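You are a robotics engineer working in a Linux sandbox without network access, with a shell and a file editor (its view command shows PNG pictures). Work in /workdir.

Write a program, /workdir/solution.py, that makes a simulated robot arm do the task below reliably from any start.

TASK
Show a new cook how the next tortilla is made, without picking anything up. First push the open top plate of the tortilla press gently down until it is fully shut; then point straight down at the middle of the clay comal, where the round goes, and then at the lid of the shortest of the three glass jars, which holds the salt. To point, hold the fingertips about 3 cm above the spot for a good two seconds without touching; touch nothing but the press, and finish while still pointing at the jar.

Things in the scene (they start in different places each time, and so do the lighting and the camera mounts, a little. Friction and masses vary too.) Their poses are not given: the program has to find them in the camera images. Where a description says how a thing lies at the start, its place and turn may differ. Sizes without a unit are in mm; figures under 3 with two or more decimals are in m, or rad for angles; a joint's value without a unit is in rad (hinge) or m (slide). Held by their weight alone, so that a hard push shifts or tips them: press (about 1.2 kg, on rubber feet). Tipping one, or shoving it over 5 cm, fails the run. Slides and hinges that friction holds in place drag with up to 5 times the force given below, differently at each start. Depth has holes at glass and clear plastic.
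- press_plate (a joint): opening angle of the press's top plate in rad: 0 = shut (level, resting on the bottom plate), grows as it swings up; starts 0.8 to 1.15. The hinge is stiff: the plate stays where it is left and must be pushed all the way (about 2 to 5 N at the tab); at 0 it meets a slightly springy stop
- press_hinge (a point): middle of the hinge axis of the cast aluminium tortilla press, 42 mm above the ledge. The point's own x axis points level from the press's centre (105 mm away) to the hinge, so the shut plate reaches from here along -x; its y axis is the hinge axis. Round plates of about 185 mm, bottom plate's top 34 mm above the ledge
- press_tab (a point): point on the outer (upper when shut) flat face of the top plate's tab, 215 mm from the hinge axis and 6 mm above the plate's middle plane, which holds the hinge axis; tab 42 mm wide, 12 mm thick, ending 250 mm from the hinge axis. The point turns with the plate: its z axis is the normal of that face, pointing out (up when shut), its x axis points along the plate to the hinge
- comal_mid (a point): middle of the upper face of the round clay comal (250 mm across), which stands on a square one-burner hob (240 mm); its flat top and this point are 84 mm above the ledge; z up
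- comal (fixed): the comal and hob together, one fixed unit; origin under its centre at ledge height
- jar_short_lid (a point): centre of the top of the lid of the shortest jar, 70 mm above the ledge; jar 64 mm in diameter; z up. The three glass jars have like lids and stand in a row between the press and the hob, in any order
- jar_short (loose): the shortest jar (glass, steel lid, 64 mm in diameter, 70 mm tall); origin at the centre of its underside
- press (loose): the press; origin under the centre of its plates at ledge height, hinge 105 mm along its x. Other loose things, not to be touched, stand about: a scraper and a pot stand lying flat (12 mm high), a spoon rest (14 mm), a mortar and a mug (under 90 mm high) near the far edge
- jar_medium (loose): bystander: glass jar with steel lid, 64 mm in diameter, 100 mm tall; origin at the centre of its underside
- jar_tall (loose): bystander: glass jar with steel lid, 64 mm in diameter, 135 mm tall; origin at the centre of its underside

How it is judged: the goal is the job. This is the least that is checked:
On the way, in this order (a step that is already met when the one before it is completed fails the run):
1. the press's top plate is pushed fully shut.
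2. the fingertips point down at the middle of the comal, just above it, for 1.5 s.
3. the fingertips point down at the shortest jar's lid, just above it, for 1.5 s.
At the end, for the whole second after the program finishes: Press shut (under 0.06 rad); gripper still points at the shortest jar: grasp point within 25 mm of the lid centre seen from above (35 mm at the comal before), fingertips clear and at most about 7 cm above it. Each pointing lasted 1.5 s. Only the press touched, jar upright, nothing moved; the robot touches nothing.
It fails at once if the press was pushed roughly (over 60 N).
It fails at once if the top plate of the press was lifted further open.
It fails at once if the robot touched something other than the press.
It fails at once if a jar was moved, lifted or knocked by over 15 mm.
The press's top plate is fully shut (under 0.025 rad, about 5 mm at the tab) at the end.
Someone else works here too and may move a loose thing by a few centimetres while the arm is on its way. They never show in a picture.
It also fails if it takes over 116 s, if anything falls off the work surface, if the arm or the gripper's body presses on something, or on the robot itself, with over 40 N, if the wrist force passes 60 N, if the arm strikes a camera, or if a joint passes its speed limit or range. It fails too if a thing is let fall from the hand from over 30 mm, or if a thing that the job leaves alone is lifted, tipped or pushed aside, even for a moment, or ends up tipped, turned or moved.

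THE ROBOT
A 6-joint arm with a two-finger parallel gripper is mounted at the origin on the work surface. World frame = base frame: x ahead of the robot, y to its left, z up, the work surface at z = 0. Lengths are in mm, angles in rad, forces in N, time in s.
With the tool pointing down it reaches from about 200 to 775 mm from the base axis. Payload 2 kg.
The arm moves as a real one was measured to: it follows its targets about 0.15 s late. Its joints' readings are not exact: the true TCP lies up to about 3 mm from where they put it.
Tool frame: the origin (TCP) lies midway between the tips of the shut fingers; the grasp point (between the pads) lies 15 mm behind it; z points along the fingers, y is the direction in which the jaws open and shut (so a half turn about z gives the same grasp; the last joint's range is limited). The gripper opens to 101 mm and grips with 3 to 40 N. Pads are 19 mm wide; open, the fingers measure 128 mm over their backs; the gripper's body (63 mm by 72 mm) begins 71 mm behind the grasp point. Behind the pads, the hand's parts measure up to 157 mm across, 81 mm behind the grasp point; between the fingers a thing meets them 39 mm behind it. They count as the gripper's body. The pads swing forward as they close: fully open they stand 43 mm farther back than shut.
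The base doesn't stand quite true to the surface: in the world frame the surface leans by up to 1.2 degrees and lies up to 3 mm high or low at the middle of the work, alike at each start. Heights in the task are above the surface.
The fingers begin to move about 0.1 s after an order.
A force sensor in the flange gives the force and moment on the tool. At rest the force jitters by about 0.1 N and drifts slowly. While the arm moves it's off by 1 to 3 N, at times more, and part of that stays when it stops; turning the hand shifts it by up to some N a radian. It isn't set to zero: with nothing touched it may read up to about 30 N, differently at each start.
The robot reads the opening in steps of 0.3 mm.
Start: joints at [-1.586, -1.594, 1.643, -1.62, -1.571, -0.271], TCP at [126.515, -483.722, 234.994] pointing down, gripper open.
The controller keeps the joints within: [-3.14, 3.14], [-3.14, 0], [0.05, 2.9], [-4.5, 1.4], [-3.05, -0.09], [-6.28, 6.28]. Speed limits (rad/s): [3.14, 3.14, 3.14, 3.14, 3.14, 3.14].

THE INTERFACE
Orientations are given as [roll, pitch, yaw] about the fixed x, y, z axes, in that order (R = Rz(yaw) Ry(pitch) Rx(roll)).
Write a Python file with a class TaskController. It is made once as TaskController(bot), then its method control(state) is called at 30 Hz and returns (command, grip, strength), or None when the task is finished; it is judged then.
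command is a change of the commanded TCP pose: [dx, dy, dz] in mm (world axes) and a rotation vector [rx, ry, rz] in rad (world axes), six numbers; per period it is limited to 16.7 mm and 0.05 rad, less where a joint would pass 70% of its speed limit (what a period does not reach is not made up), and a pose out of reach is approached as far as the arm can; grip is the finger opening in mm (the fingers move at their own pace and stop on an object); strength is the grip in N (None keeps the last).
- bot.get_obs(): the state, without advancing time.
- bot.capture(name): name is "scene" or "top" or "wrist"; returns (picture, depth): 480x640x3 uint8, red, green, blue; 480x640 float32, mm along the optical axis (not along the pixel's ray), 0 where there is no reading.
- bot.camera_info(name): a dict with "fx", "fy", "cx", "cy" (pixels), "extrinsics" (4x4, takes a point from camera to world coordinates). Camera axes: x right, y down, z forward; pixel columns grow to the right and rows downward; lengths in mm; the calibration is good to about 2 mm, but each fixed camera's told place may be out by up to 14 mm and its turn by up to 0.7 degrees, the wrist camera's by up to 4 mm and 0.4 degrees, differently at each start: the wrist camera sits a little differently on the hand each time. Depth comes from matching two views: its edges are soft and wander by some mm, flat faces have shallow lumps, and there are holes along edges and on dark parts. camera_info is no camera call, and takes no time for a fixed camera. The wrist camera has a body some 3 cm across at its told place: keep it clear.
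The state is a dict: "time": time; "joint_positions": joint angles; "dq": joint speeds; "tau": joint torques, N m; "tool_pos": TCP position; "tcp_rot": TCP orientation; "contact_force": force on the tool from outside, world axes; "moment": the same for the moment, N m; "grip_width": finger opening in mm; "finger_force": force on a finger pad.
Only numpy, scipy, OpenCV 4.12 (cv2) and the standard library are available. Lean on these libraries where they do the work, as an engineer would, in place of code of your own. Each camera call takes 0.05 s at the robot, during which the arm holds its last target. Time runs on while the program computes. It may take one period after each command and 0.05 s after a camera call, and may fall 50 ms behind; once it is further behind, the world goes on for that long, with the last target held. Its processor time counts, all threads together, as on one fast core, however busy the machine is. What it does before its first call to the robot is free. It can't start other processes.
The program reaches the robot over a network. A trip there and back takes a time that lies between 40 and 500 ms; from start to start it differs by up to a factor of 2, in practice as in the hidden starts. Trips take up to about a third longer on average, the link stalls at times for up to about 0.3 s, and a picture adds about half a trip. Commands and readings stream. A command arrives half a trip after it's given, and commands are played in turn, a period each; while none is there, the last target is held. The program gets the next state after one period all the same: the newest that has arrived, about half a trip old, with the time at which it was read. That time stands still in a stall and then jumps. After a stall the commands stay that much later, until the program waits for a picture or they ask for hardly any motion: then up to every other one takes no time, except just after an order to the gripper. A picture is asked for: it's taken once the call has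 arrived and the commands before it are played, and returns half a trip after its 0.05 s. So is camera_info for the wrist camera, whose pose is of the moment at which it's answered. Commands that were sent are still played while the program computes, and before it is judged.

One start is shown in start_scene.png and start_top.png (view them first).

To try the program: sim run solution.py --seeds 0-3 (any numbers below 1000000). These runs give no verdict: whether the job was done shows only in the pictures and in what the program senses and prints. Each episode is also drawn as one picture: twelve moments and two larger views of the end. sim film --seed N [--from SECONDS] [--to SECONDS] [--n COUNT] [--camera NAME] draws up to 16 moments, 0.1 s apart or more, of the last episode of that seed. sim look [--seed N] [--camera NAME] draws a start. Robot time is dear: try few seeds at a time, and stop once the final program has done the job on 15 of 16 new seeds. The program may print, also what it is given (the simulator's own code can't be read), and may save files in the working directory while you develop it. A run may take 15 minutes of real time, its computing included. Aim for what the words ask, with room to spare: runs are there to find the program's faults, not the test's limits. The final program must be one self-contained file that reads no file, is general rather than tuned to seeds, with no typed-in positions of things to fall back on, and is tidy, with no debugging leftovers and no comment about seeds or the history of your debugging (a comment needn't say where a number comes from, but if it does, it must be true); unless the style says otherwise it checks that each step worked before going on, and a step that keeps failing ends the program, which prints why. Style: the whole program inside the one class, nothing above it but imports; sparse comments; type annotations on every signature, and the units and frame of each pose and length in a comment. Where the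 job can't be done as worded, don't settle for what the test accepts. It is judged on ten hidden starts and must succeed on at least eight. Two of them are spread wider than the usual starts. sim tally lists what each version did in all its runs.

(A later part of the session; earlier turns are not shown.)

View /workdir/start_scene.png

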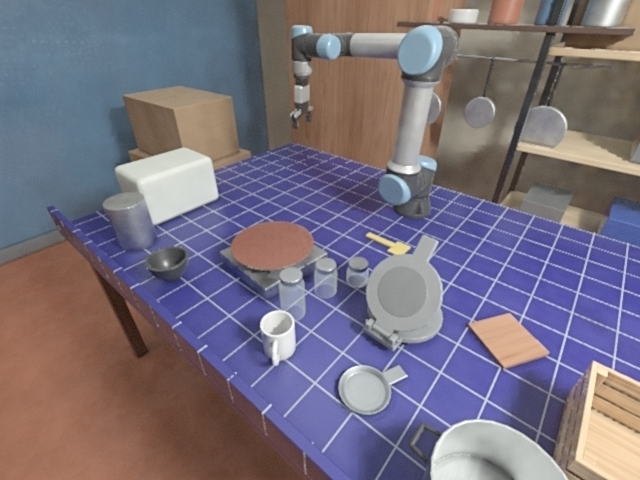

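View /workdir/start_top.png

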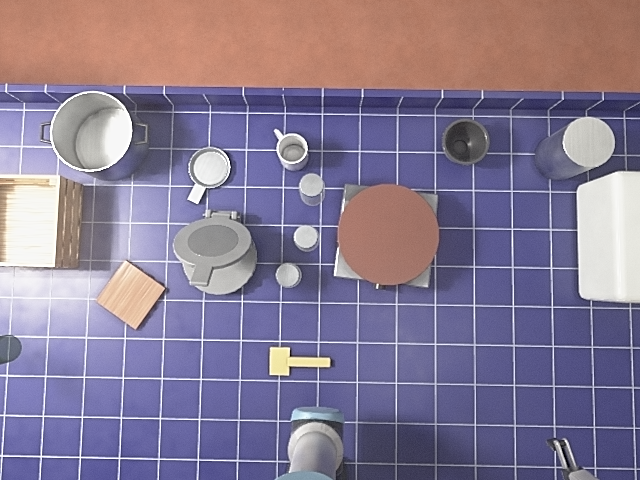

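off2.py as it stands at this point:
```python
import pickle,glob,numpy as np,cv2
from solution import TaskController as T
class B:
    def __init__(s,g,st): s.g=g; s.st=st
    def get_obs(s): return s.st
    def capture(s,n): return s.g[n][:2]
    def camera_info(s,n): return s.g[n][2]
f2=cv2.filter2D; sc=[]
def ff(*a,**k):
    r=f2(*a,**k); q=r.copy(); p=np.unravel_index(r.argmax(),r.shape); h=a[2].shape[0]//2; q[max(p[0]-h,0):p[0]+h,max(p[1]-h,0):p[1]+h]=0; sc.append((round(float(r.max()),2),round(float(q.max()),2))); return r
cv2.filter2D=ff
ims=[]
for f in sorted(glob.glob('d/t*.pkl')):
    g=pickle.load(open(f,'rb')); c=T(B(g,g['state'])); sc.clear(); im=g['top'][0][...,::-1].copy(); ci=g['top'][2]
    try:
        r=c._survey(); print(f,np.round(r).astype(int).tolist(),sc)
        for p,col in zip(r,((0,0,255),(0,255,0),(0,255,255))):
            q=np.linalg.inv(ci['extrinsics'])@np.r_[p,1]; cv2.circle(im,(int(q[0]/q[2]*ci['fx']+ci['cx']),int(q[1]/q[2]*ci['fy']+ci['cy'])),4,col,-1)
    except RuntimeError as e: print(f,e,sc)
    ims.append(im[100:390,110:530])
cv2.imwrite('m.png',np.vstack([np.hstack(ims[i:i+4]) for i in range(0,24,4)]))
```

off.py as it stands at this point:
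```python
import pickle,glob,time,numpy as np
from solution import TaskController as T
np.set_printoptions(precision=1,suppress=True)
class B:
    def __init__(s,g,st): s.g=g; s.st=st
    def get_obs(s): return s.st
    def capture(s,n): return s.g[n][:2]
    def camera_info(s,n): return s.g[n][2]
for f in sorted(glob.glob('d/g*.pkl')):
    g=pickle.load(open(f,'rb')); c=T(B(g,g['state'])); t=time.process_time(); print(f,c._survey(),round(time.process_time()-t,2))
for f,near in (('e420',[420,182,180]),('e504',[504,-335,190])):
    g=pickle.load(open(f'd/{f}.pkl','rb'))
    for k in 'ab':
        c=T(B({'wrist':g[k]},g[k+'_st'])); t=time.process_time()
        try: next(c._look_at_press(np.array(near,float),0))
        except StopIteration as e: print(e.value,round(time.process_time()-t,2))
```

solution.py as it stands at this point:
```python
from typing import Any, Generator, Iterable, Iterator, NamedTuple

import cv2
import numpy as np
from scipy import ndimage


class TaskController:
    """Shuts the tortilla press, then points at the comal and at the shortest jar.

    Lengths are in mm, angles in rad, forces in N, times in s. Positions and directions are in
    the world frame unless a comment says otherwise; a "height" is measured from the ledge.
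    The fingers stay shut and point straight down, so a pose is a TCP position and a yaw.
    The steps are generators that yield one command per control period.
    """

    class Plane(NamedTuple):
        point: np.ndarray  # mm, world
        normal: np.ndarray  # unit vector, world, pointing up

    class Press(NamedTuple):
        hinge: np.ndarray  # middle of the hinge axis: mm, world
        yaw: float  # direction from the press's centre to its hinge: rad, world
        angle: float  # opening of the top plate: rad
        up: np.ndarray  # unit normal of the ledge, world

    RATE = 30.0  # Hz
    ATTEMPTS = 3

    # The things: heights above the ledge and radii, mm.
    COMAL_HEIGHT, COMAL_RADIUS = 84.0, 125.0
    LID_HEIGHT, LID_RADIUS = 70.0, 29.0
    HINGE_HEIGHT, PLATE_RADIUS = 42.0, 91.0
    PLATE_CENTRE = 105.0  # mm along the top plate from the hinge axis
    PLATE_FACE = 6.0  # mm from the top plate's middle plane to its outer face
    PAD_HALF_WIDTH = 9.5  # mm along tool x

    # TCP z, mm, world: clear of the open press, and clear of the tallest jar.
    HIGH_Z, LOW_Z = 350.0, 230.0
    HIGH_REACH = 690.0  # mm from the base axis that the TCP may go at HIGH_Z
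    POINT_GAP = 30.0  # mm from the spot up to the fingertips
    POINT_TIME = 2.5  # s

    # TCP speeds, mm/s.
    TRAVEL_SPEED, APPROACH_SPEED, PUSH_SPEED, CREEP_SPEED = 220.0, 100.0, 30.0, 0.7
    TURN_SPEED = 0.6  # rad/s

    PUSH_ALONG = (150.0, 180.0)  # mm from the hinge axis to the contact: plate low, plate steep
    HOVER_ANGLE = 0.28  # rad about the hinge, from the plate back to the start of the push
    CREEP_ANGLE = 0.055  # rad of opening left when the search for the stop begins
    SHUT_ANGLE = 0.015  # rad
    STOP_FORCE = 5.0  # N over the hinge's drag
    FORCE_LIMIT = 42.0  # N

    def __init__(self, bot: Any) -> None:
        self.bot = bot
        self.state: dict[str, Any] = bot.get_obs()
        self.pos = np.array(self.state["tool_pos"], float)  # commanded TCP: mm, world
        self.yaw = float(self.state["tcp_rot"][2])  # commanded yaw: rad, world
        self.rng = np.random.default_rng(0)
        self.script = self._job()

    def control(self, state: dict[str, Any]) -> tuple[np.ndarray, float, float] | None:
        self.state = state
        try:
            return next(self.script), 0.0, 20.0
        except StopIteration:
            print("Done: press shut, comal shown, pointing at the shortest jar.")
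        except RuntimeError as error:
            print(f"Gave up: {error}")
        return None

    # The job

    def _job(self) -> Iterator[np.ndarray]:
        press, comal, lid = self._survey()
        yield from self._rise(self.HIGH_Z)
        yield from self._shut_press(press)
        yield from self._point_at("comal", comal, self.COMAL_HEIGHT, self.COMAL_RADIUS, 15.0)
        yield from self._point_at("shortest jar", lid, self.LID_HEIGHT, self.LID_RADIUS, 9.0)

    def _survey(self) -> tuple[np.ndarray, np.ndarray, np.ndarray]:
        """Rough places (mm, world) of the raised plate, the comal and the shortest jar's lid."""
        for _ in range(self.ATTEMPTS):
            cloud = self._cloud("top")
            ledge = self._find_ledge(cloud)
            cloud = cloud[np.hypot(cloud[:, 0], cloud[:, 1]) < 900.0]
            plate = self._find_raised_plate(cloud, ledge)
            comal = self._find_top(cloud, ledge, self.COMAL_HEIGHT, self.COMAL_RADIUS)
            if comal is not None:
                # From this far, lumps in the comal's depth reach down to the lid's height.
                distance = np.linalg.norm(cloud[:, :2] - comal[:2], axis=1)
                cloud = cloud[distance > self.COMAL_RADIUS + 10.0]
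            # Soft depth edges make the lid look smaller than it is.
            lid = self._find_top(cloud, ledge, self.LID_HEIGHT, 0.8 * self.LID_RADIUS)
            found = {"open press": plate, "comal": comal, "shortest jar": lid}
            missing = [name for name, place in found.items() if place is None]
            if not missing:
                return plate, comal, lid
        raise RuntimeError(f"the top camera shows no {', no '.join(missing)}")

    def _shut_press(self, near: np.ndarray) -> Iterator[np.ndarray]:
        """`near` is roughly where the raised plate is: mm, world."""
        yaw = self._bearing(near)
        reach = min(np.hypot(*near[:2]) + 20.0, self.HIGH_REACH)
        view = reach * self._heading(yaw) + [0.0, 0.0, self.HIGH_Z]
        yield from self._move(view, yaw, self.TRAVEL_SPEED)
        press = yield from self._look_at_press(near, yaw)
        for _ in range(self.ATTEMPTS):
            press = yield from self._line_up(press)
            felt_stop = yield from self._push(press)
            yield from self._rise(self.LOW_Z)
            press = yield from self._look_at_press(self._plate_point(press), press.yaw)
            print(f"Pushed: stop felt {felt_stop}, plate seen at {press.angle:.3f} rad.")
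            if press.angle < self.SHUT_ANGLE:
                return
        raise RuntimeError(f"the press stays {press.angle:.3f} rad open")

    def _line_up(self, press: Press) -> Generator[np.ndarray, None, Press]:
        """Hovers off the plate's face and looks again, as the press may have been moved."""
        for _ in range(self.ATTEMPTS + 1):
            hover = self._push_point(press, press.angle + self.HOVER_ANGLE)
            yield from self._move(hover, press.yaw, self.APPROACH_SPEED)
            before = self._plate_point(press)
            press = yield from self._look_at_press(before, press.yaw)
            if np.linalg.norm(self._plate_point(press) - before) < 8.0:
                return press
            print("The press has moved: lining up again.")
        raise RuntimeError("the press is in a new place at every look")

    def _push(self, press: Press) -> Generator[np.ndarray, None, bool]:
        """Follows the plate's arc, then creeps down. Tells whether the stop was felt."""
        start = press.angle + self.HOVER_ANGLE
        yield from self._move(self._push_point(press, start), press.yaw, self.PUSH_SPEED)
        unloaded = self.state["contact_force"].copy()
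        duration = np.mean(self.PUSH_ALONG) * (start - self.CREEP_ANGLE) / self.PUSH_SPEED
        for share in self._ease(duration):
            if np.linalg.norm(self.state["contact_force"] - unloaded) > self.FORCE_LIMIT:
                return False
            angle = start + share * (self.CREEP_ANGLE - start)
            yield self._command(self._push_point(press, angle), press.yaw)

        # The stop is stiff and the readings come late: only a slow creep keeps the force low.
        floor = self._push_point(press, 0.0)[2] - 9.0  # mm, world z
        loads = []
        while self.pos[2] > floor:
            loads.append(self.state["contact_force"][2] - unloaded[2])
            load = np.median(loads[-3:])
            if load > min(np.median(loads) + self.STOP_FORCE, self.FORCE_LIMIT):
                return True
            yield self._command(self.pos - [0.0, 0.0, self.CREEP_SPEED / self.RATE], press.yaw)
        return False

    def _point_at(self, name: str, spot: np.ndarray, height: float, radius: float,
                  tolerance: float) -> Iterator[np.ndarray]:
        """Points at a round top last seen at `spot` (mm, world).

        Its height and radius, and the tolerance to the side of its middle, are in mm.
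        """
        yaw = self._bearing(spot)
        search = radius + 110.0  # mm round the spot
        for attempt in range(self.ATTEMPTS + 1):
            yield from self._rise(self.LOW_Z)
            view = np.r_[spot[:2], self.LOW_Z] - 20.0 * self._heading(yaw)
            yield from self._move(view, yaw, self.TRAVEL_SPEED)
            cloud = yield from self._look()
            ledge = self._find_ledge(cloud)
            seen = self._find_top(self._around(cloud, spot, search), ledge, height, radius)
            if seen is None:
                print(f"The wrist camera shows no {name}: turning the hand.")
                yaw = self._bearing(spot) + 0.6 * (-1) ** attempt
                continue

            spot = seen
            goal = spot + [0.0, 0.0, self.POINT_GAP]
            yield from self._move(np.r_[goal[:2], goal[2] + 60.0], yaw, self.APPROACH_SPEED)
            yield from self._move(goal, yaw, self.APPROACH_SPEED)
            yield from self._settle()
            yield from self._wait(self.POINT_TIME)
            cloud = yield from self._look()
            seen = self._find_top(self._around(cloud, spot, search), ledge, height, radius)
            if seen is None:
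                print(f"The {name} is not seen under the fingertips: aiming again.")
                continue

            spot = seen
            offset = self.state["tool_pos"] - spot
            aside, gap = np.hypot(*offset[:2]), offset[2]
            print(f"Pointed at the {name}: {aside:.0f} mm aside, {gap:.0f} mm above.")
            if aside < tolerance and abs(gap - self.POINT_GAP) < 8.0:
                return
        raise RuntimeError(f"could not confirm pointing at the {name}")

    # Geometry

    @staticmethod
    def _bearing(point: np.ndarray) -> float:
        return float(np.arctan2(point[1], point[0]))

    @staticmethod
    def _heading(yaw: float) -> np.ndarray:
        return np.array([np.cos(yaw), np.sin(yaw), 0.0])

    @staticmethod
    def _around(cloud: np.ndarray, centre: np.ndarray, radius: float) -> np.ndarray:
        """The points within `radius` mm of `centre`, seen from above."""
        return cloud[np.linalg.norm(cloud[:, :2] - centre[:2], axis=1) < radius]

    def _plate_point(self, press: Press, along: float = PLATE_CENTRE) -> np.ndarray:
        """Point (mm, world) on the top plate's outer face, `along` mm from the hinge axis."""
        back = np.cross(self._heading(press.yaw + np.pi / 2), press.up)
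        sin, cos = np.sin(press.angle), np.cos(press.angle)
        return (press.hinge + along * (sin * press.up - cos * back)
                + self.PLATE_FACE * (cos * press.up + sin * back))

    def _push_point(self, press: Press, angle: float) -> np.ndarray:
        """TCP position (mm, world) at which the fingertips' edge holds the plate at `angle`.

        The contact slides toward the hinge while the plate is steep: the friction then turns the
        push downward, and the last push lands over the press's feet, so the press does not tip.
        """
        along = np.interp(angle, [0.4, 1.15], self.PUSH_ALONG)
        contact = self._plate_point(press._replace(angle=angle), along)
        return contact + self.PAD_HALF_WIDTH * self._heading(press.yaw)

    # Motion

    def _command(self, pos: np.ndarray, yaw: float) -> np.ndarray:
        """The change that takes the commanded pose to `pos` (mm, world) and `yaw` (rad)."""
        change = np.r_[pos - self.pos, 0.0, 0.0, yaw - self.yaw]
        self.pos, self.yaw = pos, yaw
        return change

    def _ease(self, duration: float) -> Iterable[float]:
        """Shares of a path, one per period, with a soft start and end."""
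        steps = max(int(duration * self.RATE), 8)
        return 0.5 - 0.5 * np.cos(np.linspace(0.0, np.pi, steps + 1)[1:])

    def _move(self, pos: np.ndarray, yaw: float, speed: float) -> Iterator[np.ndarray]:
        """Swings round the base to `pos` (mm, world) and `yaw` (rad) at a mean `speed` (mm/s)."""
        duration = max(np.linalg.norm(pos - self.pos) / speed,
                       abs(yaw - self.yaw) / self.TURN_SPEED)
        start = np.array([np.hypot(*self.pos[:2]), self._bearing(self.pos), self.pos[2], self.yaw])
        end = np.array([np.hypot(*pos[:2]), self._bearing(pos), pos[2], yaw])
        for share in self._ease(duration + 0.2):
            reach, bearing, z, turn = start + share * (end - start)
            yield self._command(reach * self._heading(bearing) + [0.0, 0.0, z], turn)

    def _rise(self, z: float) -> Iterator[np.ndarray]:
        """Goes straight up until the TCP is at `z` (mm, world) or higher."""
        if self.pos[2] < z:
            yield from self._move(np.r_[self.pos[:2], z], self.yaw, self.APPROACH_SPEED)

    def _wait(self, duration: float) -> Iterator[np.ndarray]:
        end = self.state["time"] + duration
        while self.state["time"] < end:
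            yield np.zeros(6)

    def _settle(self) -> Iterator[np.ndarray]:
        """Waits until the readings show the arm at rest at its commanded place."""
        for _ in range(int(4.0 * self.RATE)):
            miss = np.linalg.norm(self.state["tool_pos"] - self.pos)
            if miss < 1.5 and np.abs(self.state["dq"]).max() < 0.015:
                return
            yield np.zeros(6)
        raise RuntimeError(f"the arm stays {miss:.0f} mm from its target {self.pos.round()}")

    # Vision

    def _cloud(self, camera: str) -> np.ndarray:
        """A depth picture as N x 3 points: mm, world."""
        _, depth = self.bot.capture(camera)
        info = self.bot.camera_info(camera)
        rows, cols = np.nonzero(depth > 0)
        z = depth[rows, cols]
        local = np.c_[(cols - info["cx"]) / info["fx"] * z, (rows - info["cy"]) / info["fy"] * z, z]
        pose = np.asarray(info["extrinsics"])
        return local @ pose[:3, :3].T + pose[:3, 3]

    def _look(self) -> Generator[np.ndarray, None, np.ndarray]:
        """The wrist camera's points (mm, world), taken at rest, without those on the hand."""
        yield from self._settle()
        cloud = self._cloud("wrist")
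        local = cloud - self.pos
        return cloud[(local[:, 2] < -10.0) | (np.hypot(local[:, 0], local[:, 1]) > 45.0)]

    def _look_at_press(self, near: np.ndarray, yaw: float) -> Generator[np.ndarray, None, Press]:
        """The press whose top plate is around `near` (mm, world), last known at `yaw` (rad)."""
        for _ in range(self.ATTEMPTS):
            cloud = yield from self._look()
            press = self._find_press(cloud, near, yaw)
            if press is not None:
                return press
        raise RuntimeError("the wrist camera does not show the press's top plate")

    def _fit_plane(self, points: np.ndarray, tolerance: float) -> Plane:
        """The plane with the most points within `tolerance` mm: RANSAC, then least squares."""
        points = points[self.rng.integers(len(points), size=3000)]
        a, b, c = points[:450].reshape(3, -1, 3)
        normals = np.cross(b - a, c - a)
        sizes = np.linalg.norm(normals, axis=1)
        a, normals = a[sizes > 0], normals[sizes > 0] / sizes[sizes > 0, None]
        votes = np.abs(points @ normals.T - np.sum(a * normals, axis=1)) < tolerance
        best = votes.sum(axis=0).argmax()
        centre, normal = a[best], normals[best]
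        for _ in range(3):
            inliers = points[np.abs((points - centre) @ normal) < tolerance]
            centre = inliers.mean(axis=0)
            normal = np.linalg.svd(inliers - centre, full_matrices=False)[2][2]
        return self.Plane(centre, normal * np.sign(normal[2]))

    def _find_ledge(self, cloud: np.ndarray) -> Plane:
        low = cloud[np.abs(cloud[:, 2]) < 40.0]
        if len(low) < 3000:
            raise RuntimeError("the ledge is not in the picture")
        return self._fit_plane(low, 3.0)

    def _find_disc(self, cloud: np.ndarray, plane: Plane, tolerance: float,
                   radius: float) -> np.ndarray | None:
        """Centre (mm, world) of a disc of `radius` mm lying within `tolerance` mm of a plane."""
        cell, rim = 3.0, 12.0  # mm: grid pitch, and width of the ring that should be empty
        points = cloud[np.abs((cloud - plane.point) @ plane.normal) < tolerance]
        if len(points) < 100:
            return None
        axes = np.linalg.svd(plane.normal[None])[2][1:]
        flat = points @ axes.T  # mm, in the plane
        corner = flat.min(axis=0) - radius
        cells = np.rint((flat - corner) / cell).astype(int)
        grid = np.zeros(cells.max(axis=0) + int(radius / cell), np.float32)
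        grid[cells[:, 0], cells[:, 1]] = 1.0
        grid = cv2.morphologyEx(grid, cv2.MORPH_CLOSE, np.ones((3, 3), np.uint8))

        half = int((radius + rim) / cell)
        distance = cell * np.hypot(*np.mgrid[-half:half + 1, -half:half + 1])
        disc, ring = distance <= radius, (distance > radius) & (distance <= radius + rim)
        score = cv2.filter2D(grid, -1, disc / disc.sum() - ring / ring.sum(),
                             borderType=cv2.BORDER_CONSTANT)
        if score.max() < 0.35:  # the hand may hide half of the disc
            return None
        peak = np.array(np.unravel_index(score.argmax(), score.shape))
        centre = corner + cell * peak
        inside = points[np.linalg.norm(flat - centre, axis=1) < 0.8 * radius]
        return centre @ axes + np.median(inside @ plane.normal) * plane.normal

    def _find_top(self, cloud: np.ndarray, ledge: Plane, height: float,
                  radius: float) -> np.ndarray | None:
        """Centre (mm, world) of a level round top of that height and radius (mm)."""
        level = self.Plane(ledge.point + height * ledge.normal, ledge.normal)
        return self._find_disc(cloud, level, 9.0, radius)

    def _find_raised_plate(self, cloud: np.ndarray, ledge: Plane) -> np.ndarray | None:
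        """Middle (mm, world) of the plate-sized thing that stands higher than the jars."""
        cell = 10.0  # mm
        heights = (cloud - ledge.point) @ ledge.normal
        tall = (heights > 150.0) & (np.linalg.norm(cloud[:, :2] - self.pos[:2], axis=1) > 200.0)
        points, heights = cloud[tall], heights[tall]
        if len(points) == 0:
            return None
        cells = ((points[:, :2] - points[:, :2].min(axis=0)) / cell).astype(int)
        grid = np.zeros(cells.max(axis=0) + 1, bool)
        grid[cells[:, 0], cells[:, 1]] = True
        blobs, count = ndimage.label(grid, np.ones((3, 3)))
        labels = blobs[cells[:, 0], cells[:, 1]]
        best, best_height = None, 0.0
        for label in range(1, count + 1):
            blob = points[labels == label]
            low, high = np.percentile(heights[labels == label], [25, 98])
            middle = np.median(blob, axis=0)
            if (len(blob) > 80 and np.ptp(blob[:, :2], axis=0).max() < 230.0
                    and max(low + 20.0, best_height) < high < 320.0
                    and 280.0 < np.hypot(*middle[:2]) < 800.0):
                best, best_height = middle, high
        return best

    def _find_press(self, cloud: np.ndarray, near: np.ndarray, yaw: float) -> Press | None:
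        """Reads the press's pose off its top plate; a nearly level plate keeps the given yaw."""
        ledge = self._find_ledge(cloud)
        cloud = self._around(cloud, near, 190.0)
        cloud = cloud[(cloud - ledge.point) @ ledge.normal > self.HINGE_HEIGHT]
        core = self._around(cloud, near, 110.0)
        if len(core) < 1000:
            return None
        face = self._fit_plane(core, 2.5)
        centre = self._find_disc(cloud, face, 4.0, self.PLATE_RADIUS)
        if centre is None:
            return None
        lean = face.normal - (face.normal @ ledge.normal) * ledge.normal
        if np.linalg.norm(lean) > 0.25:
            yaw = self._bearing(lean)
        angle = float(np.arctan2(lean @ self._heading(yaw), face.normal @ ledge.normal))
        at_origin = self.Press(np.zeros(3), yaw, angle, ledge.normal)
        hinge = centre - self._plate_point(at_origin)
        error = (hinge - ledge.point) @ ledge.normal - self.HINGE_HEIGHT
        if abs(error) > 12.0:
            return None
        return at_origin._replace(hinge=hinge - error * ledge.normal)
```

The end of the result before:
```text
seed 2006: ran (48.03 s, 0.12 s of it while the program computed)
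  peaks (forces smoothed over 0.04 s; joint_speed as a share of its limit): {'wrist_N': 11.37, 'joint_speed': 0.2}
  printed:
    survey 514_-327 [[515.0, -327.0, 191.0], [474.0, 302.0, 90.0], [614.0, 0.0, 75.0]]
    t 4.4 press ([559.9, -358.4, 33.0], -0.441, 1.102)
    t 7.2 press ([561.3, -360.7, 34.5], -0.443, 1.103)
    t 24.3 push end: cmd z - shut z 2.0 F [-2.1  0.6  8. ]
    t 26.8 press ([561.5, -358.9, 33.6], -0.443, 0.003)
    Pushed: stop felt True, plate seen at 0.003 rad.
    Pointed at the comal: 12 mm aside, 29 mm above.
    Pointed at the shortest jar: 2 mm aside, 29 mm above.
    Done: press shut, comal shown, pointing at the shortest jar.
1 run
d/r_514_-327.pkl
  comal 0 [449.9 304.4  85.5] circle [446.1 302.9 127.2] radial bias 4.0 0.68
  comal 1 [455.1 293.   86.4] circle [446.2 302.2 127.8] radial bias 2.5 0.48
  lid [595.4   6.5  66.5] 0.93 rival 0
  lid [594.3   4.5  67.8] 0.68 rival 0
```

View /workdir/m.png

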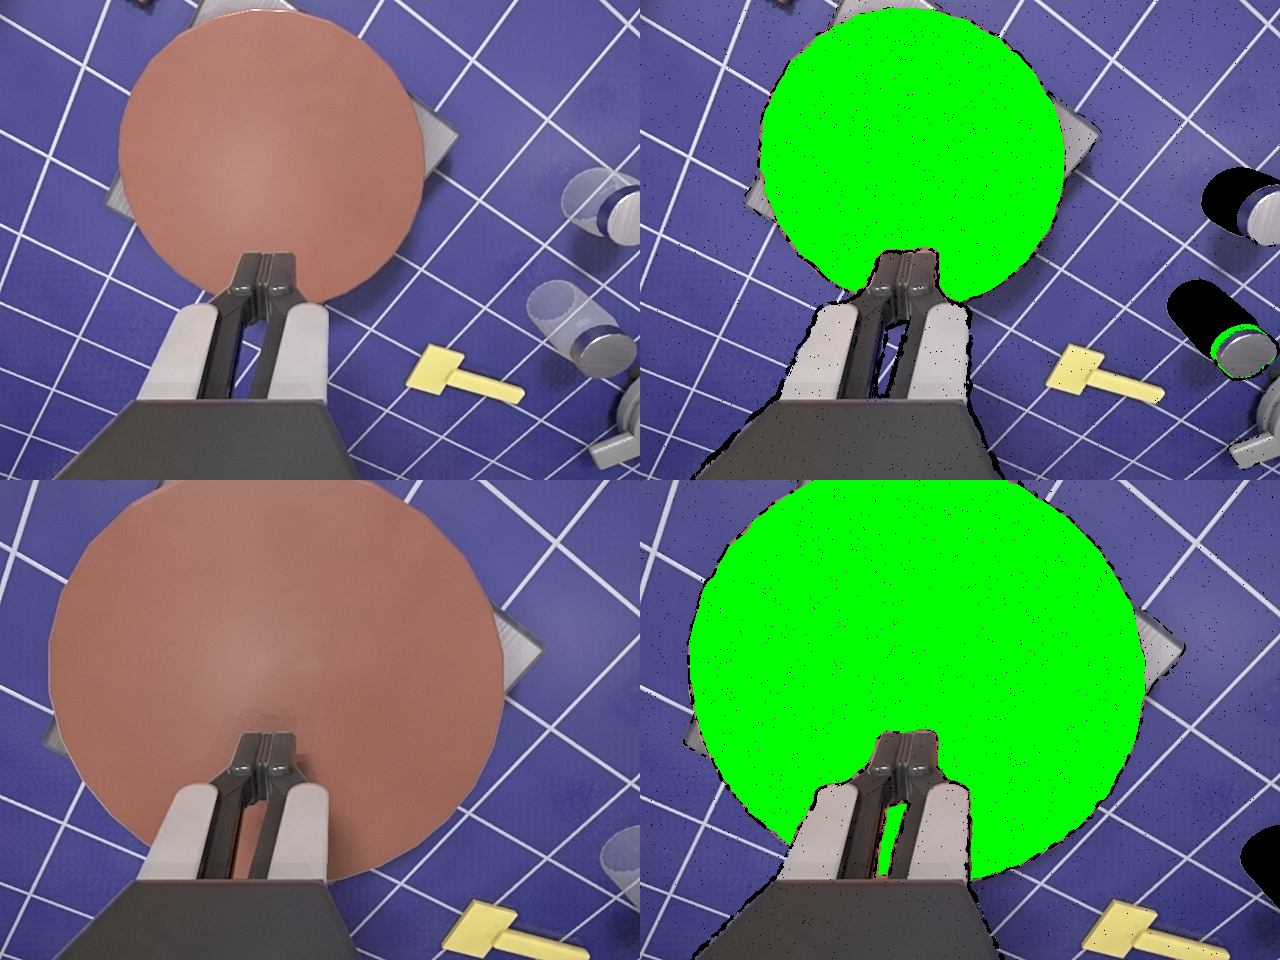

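```bash
cd /workdir; python3 - <<'E'
s=open('solution.py').read()
def rep(a,b):
    global s
    assert s.count(a)==1,a
    s=s.replace(a,b)
rep("        cell, rim = 3.0, 12.0  # mm: grid pitch, and width of the ring that should be empty\n",
"        cell = 3.0  # mm\n        inner, outer = radius + 6.0, radius + 18.0  # mm: a ring that should be empty\n")
rep("int((radius + rim) / cell)","int(outer / cell)")
rep("(distance > radius) & (distance <= radius + rim)","(distance > inner) & (distance <= outer)")
open('solution.py','w').write(s)
E
cp d/old/r_* d/; python3 off4.py; python3 off2.py | awk '{print $1,$(NF-3),$(NF-2),$(NF-1),$NF, $8,$9}'; python3 off.py | tail -4
```

```text
d/r_428_367.pkl
  comal 0 [ 413.4 -335.1   83.2] circle [ 416.  -335.4  125.9] radial bias -2.3 0.93
  comal 1 [ 414.2 -333.6   83.6] circle [ 415.3 -334.   127.5] radial bias -1.1 0.8
  lid [612.2 -42.7  69.3] 0.99 rival 0
  lid [612.8 -43.   69.7] 0.76 rival 0
d/r_445_-352.pkl
  comal 0 [373.9 348.5  87.7] circle [373.5 349.  125.7] radial bias -0.2 0.93
  comal 1 [373.4 349.4  88. ] circle [371.8 349.3 127.6] radial bias 1.2 0.82
  lid [459.1  66.5  69.8] 0.97 rival 0
  lid [459.7  69.9  70.3] 0.8 rival 0
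d/r_507_-104.pkl
  comal 0 [596.3 198.4  83.7] circle [596.8 199.1 125.2] radial bias -0.7 0.93
  comal 1 [596.  198.8  83.4] circle [595.4 199.7 126.7] radial bias 0.3 0.8
  lid [681.9 -51.8  66.2] 1.0 rival 0.14
  lid none 0.33
d/r_514_-327.pkl
  comal 0 [446.9 304.4  85.6] circle [446.1 302.9 127.2] radial bias 1.5 0.92
  comal 1 [446.2 302.1  86.7] circle [445.4 302.5 128.5] radial bias 0.4 0.76
  lid [595.4   6.5  66.5] 0.99 rival 0
  lid [594.3   4.5  67.8] 0.77 rival 0
d/r_540_313.pkl
  comal 0 [ 605.4 -323.9   81.2] circle [ 606.4 -321.2  125.8] radial bias 0.4 0.94
  comal 1 [ 607.2 -321.9   81.5] circle [ 605.4 -320.   127.7] radial bias 2.5 0.79
  lid [604.   92.3  71.5] 1.0 rival 0
  lid [606.7  90.4  71.5] 0.73 rival 0
d/t487125.pkl [(0.91, 0.04), (0.99, 0.31)] [620, 34,
d/t490988.pkl [(0.92, 0.03), (0.9, 0.21)] [453, 67,
d/t493335.pkl [(0.95, 0.04), (0.95, 0.24)] [668, 38,
d/t493450.pkl [(0.91, 0.05), (0.95, 0.34)] [641, -98,
d/t496304.pkl [(0.93, 0.04), (0.93, 0.24)] [416, -89,
d/t500164.pkl [(0.93, 0.04), (0.99, 0.23)] [517, 80,
d/t502505.pkl [(0.92, 0.04), (1.0, 0.21)] [436, -110,
d/t503496.pkl [(0.93, 0.03), (0.99, 0.23)] [606, 99,
d/t503693.pkl [(0.93, 0.05), (1.0, 0.31)] [669, 51,
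d/t506369.pkl [(0.95, 0.04), (1.0, 0.25)] [601, -56,
d/t509998.pkl [(0.94, 0.04), (0.99, 0.3)] [631, 66,
d/t511061.pkl [(0.95, 0.07), (0.98, 0.37)] [499, 55,
d/t514305.pkl [(0.91, 0.05), (1.0, 0.33)] [613, -25,
d/t515872.pkl [(0.91, 0.03), (0.88, 0.22)] [671, -37,
d/t517507.pkl [(0.94, 0.05), (0.97, 0.45)] [451, 94,
d/t518206.pkl [(0.94, 0.04), (0.99, 0.29)] [578, -67,
d/t518787.pkl [(0.93, 0.04), (0.98, 0.34)] [662, 15,
d/t519795.pkl [(0.93, 0.03), (1.0, 0.24)] [651, 103,
d/t520985.pkl [(0.95, 0.06), (0.99, 0.4)] [568, -98,
d/t521507.pkl [(0.95, 0.06), (1.0, 0.33)] [599, -33,
d/t522550.pkl [(0.94, 0.03), (0.99, 0.25)] [475, 8,
d/t525740.pkl [(0.94, 0.03), (0.97, 0.21)] [490, -87,
d/t525773.pkl [(0.94, 0.02), (0.95, 0.22)] [689, 96,
d/t527513.pkl [(0.95, 0.05), (0.97, 0.45)] [625, -33,
Press(hinge=array([549.1, 210.3,  46. ]), yaw=0.2988439497227222, angle=0.8058830367101277, up=array([ 0., -0.,  1.])) 0.12
Press(hinge=array([546.5, 208.7,  46.3]), yaw=0.2979264070875535, angle=0.8086557537554262, up=array([ 0., -0.,  1.])) 0.11
Press(hinge=array([ 556.7, -391. ,   35.3]), yaw=-0.6401868849606767, angle=1.0277107441022273, up=array([ 0., -0.,  1.])) 0.14
Press(hinge=array([ 558.4, -394.9,   35.8]), yaw=-0.6445327423230177, angle=1.0291373292520836, up=array([ 0., -0.,  1.])) 0.13
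```

```bash
cd /workdir; python3 - <<'E'
s=open('solution.py').read()
def rep(a,b):
    global s
    assert s.count(a)==1,a
    s=s.replace(a,b)
rep("""        peak = np.array(np.unravel_index(score.argmax(), score.shape))
        centre = corner + cell * peak
""","""        peaks, _ = ndimage.label(score > score.max() - 0.01)
        centre = corner + cell * np.argwhere(peaks == peaks.flat[score.argmax()]).mean(axis=0)
""")
rep("< 0.8 * radius]","< radius]")
open('solution.py','w').write(s)
E
python3 off4.py | grep comal; python3 off2.py | grep -c '\[\['; python3 off.py | tail -4; awk 'length>100' solution.py; sim run solution.py --seeds 3000-3003 | grep -v drawn
```

```text
  comal 0 [ 415.2 -334.6   83.2] circle [ 416.  -335.4  125.9] radial bias -1.2 0.93
  comal 1 [ 416.2 -334.6   83.5] circle [ 415.3 -334.   127.5] radial bias 1.0 0.8
  comal 0 [373.4 348.   87.7] circle [373.5 349.  125.7] radial bias -0.9 0.93
  comal 1 [371.9 349.4  88. ] circle [371.8 349.3 127.6] radial bias 0.1 0.82
  comal 0 [596.8 198.9  83.7] circle [596.8 199.1 125.2] radial bias -0.1 0.93
  comal 1 [596.1 199.5  83.4] circle [595.4 199.7 126.7] radial bias 0.6 0.8
  comal 0 [446.9 302.9  85.6] circle [446.1 302.9 127.2] radial bias 0.7 0.92
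  comal 1 [446.2 302.1  86.7] circle [445.4 302.5 128.5] radial bias 0.4 0.76
  comal 0 [ 606.1 -322.1   81.2] circle [ 606.4 -321.2  125.8] radial bias 0.2 0.94
  comal 1 [ 605.2 -320.9   81.6] circle [ 605.4 -320.   127.7] radial bias 0.2 0.79
24
Press(hinge=array([548.5, 209.2,  46. ]), yaw=0.2988439497227222, angle=0.8058830367101277, up=array([ 0., -0.,  1.])) 0.11
Press(hinge=array([545. , 207.4,  46.4]), yaw=0.2979264070875535, angle=0.8086557537554262, up=array([ 0., -0.,  1.])) 0.13
Press(hinge=array([ 557. , -392.8,   35.3]), yaw=-0.6401868849606767, angle=1.0277107441022273, up=array([ 0., -0.,  1.])) 0.13
Press(hinge=array([ 558.3, -393.3,   35.8]), yaw=-0.6445327423230177, angle=1.0291373292520836, up=array([ 0., -0.,  1.])) 0.13
seed 3000: ran (50.7 s, 0.08 s of it while the program computed)
  peaks (forces smoothed over 0.04 s; joint_speed as a share of its limit): {'wrist_N': 14.38, 'joint_speed': 0.21}
  printed:
    Pushed: stop felt True, plate seen at -0.000 rad.
    Pointed at the comal: 1 mm aside, 30 mm above.
    Pointed at the shortest jar: 2 mm aside, 31 mm above.
    Done: press shut, comal shown, pointing at the shortest jar.
seed 3001: ran (54.27 s, 0.07 s of it while the program computed)
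  peaks (forces smoothed over 0.04 s; joint_speed as a share of its limit): {'wrist_N': 14.68, 'joint_speed': 0.24}
  printed:
    Pushed: stop felt True, plate seen at 0.002 rad.
    Pointed at the comal: 2 mm aside, 29 mm above.
    Pointed at the shortest jar: 1 mm aside, 29 mm above.
    Done: press shut, comal shown, pointing at the shortest jar.
seed 3002: ran (55.54 s, 0.13 s of it while the program computed)
  peaks (forces smoothed over 0.04 s; joint_speed as a share of its limit): {'wrist_N': 16.39, 'joint_speed': 0.24}
  printed:
    Pushed: stop felt True, plate seen at 0.002 rad.
    Pointed at the comal: 2 mm aside, 30 mm above.
    Pointed at the shortest jar: 3 mm aside, 30 mm above.
    Done: press shut, comal shown, pointing at the shortest jar.
seed 3003: ran (53.01 s, 0.07 s of it while the program computed)
  peaks (forces smoothed over 0.04 s; joint_speed as a share of its limit): {'wrist_N': 13.13, 'joint_speed': 0.2}
  printed:
    Pushed: stop felt True, plate seen at 0.003 rad.
    Pointed at the comal: 1 mm aside, 29 mm above.
    Pointed at the shortest jar: 2 mm aside, 29 mm above.
    Done: press shut, comal shown, pointing at the shortest jar.
4 run
```

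```bash
cd /workdir; for r in 3004-3007 3008-3011 3012-3015; do sim run solution.py --seeds $r | grep -v -e drawn -e printed; done; sim tally
python3 - <<'E'
import cv2,glob,numpy as np
ims=[]
for s in range(3000,3016):
    im=cv2.imread(sorted(glob.glob(f'pics/film_*_{s}.png'))[-1]); ims.append(cv2.resize(im[675:],None,fx=.7,fy=.7,interpolation=cv2.INTER_AREA))
for k in (0,1): cv2.imwrite(f'end{k}.png',np.vstack([np.hstack(ims[8*k+i:8*k+i+2]) for i in range(0,8,2)]))
E
```

View /workdir/end0.png

View /workdir/end1.png

```text
seed 3004: ran (55.34 s, 0.12 s of it while the program computed)
  peaks (forces smoothed over 0.04 s; joint_speed as a share of its limit): {'wrist_N': 14.52, 'joint_speed': 0.19}
    Pushed: stop felt True, plate seen at 0.003 rad.
    Pointed at the comal: 3 mm aside, 30 mm above.
    Pointed at the shortest jar: 2 mm aside, 30 mm above.
    Done: press shut, comal shown, pointing at the shortest jar.
seed 3005: ran (53.97 s, 0.12 s of it while the program computed)
  peaks (forces smoothed over 0.04 s; joint_speed as a share of its limit): {'wrist_N': 16.96, 'joint_speed': 0.23}
    Pushed: stop felt True, plate seen at 0.002 rad.
    Pointed at the comal: 3 mm aside, 30 mm above.
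    Pointed at the shortest jar: 3 mm aside, 30 mm above.
    Done: press shut, comal shown, pointing at the shortest jar.
seed 3006: ran (56.68 s, 0.22 s of it while the program computed)
  peaks (forces smoothed over 0.04 s; joint_speed as a share of its limit): {'wrist_N': 17.28, 'joint_speed': 0.23}
    Pushed: stop felt True, plate seen at 0.003 rad.
    Pointed at the comal: 1 mm aside, 29 mm above.
    Pointed at the shortest jar: 1 mm aside, 29 mm above.
    Done: press shut, comal shown, pointing at the shortest jar.
seed 3007: ran (59.37 s, 0.12 s of it while the program computed)
  peaks (forces smoothed over 0.04 s; joint_speed as a share of its limit): {'wrist_N': 14.3, 'joint_speed': 0.22}
    The press has moved: lining up again.
    Pushed: stop felt True, plate seen at 0.001 rad.
    Pointed at the comal: 0 mm aside, 31 mm above.
    Pointed at the shortest jar: 1 mm aside, 31 mm above.
    Done: press shut, comal shown, pointing at the shortest jar.
4 run
seed 3008: ran (53.79 s, 0.07 s of it while the program computed)
  peaks (forces smoothed over 0.04 s; joint_speed as a share of its limit): {'wrist_N': 15.11, 'joint_speed': 0.24}
    The press has moved: lining up again.
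    Pushed: stop felt True, plate seen at -0.000 rad.
    Pointed at the comal: 1 mm aside, 30 mm above.
    Pointed at the shortest jar: 1 mm aside, 30 mm above.
    Done: press shut, comal shown, pointing at the shortest jar.
seed 3009: ran (55.83 s, 0.12 s of it while the program computed)
  peaks (forces smoothed over 0.04 s; joint_speed as a share of its limit): {'wrist_N': 15.28, 'joint_speed': 0.19}
    Pushed: stop felt True, plate seen at 0.003 rad.
    Pointed at the comal: 2 mm aside, 30 mm above.
    Pointed at the shortest jar: 1 mm aside, 30 mm above.
    Done: press shut, comal shown, pointing at the shortest jar.
seed 3010: ran (56.13 s, 0.13 s of it while the program computed)
  peaks (forces smoothed over 0.04 s; joint_speed as a share of its limit): {'wrist_N': 15.52, 'joint_speed': 0.23}
    Pushed: stop felt True, plate seen at 0.004 rad.
    Pointed at the comal: 1 mm aside, 30 mm above.
    Pointed at the shortest jar: 1 mm aside, 30 mm above.
    Done: press shut, comal shown, pointing at the shortest jar.
seed 3011: ran (51.62 s, 0.07 s of it while the program computed)
  peaks (forces smoothed over 0.04 s; joint_speed as a share of its limit): {'wrist_N': 14.8, 'joint_speed': 0.22}
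    Pushed: stop felt True, plate seen at 0.000 rad.
    Pointed at the comal: 1 mm aside, 30 mm above.
    Pointed at the shortest jar: 1 mm aside, 30 mm above.
    Done: press shut, comal shown, pointing at the shortest jar.
4 run
seed 3012: ran (59.99 s, 0.12 s of it while the program computed)
  peaks (forces smoothed over 0.04 s; joint_speed as a share of its limit): {'wrist_N': 15.24, 'joint_speed': 0.22}
    Pushed: stop felt True, plate seen at 0.003 rad.
    Pointed at the comal: 2 mm aside, 30 mm above.
    Pointed at the shortest jar: 1 mm aside, 30 mm above.
    Done: press shut, comal shown, pointing at the shortest jar.
seed 3013: ran (54.28 s, 0.12 s of it while the program computed)
  peaks (forces smoothed over 0.04 s; joint_speed as a share of its limit): {'wrist_N': 14.27, 'joint_speed': 0.24}
    The press has moved: lining up again.
    Pushed: stop felt True, plate seen at -0.000 rad.
    Pointed at the comal: 4 mm aside, 29 mm above.
    Pointed at the shortest jar: 1 mm aside, 29 mm above.
    Done: press shut, comal shown, pointing at the shortest jar.
seed 3014: ran (57.58 s, 0.07 s of it while the program computed)
  peaks (forces smoothed over 0.04 s; joint_speed as a share of its limit): {'wrist_N': 13.67, 'joint_speed': 0.23}
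    Pushed: stop felt True, plate seen at 0.002 rad.
    Pointed at the comal: 0 mm aside, 30 mm above.
    Pointed at the shortest jar: 2 mm aside, 30 mm above.
    Done: press shut, comal shown, pointing at the shortest jar.
seed 3015: ran (57.83 s, 0.12 s of it while the program computed)
  peaks (forces smoothed over 0.04 s; joint_speed as a share of its limit): {'wrist_N': 13.25, 'joint_speed': 0.22}
    Pushed: stop felt True, plate seen at 0.003 rad.
    Pointed at the comal: 1 mm aside, 30 mm above.
    Pointed at the shortest jar: 1 mm aside, 30 mm above.
    Done: press shut, comal shown, pointing at the shortest jar.
4 run
version 1, grab.py: 6 runs, on seeds 0-5; peak wrist force 0 N, highest fall 0 mm, largest shift of a thing to be left alone 0 mm
version 2, ex1.py: 2 runs, on seeds 1-2; peak wrist force 1 N, highest fall 0 mm, largest shift of a thing to be left alone 0 mm
version 3, dev.py: 2 runs, on seeds 2-3; peak wrist force 29 N, highest fall 0 mm, largest shift of a thing to be left alone 0 mm
version 4, grab2.py: 24 runs, on seeds 10-33; peak wrist force 0 N, highest fall 0 mm, largest shift of a thing to be left alone 0 mm
version 5, dev.py: 4 runs, on seeds 11-12,28,32; peak wrist force 15 N, highest fall 0 mm, largest shift of a thing to be left alone 0 mm
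version 6, inj.py: 1 runs, on seeds 28; peak wrist force 16 N, highest fall 0 mm, largest shift of a thing to be left alone 0 mm
version 7, solution.py: 10 runs, on seeds 1000-1009; peak wrist force 16 N, highest fall 0 mm, largest shift of a thing to be left alone 0 mm
version 8, solution.py: 8 runs, on seeds 2000-2007; peak wrist force 16 N, highest fall 0 mm, largest shift of a thing to be left alone 0 mm
version 9, dev.py: 1 runs, on seeds 2006; peak wrist force 11 N, highest fall 0 mm, largest shift of a thing to be left alone 0 mm
version 10, solution.py as it stands: 16 runs, on seeds 3000-3015; peak wrist force 17 N, highest fall 0 mm, largest shift of a thing to be left alone 0 mm
```

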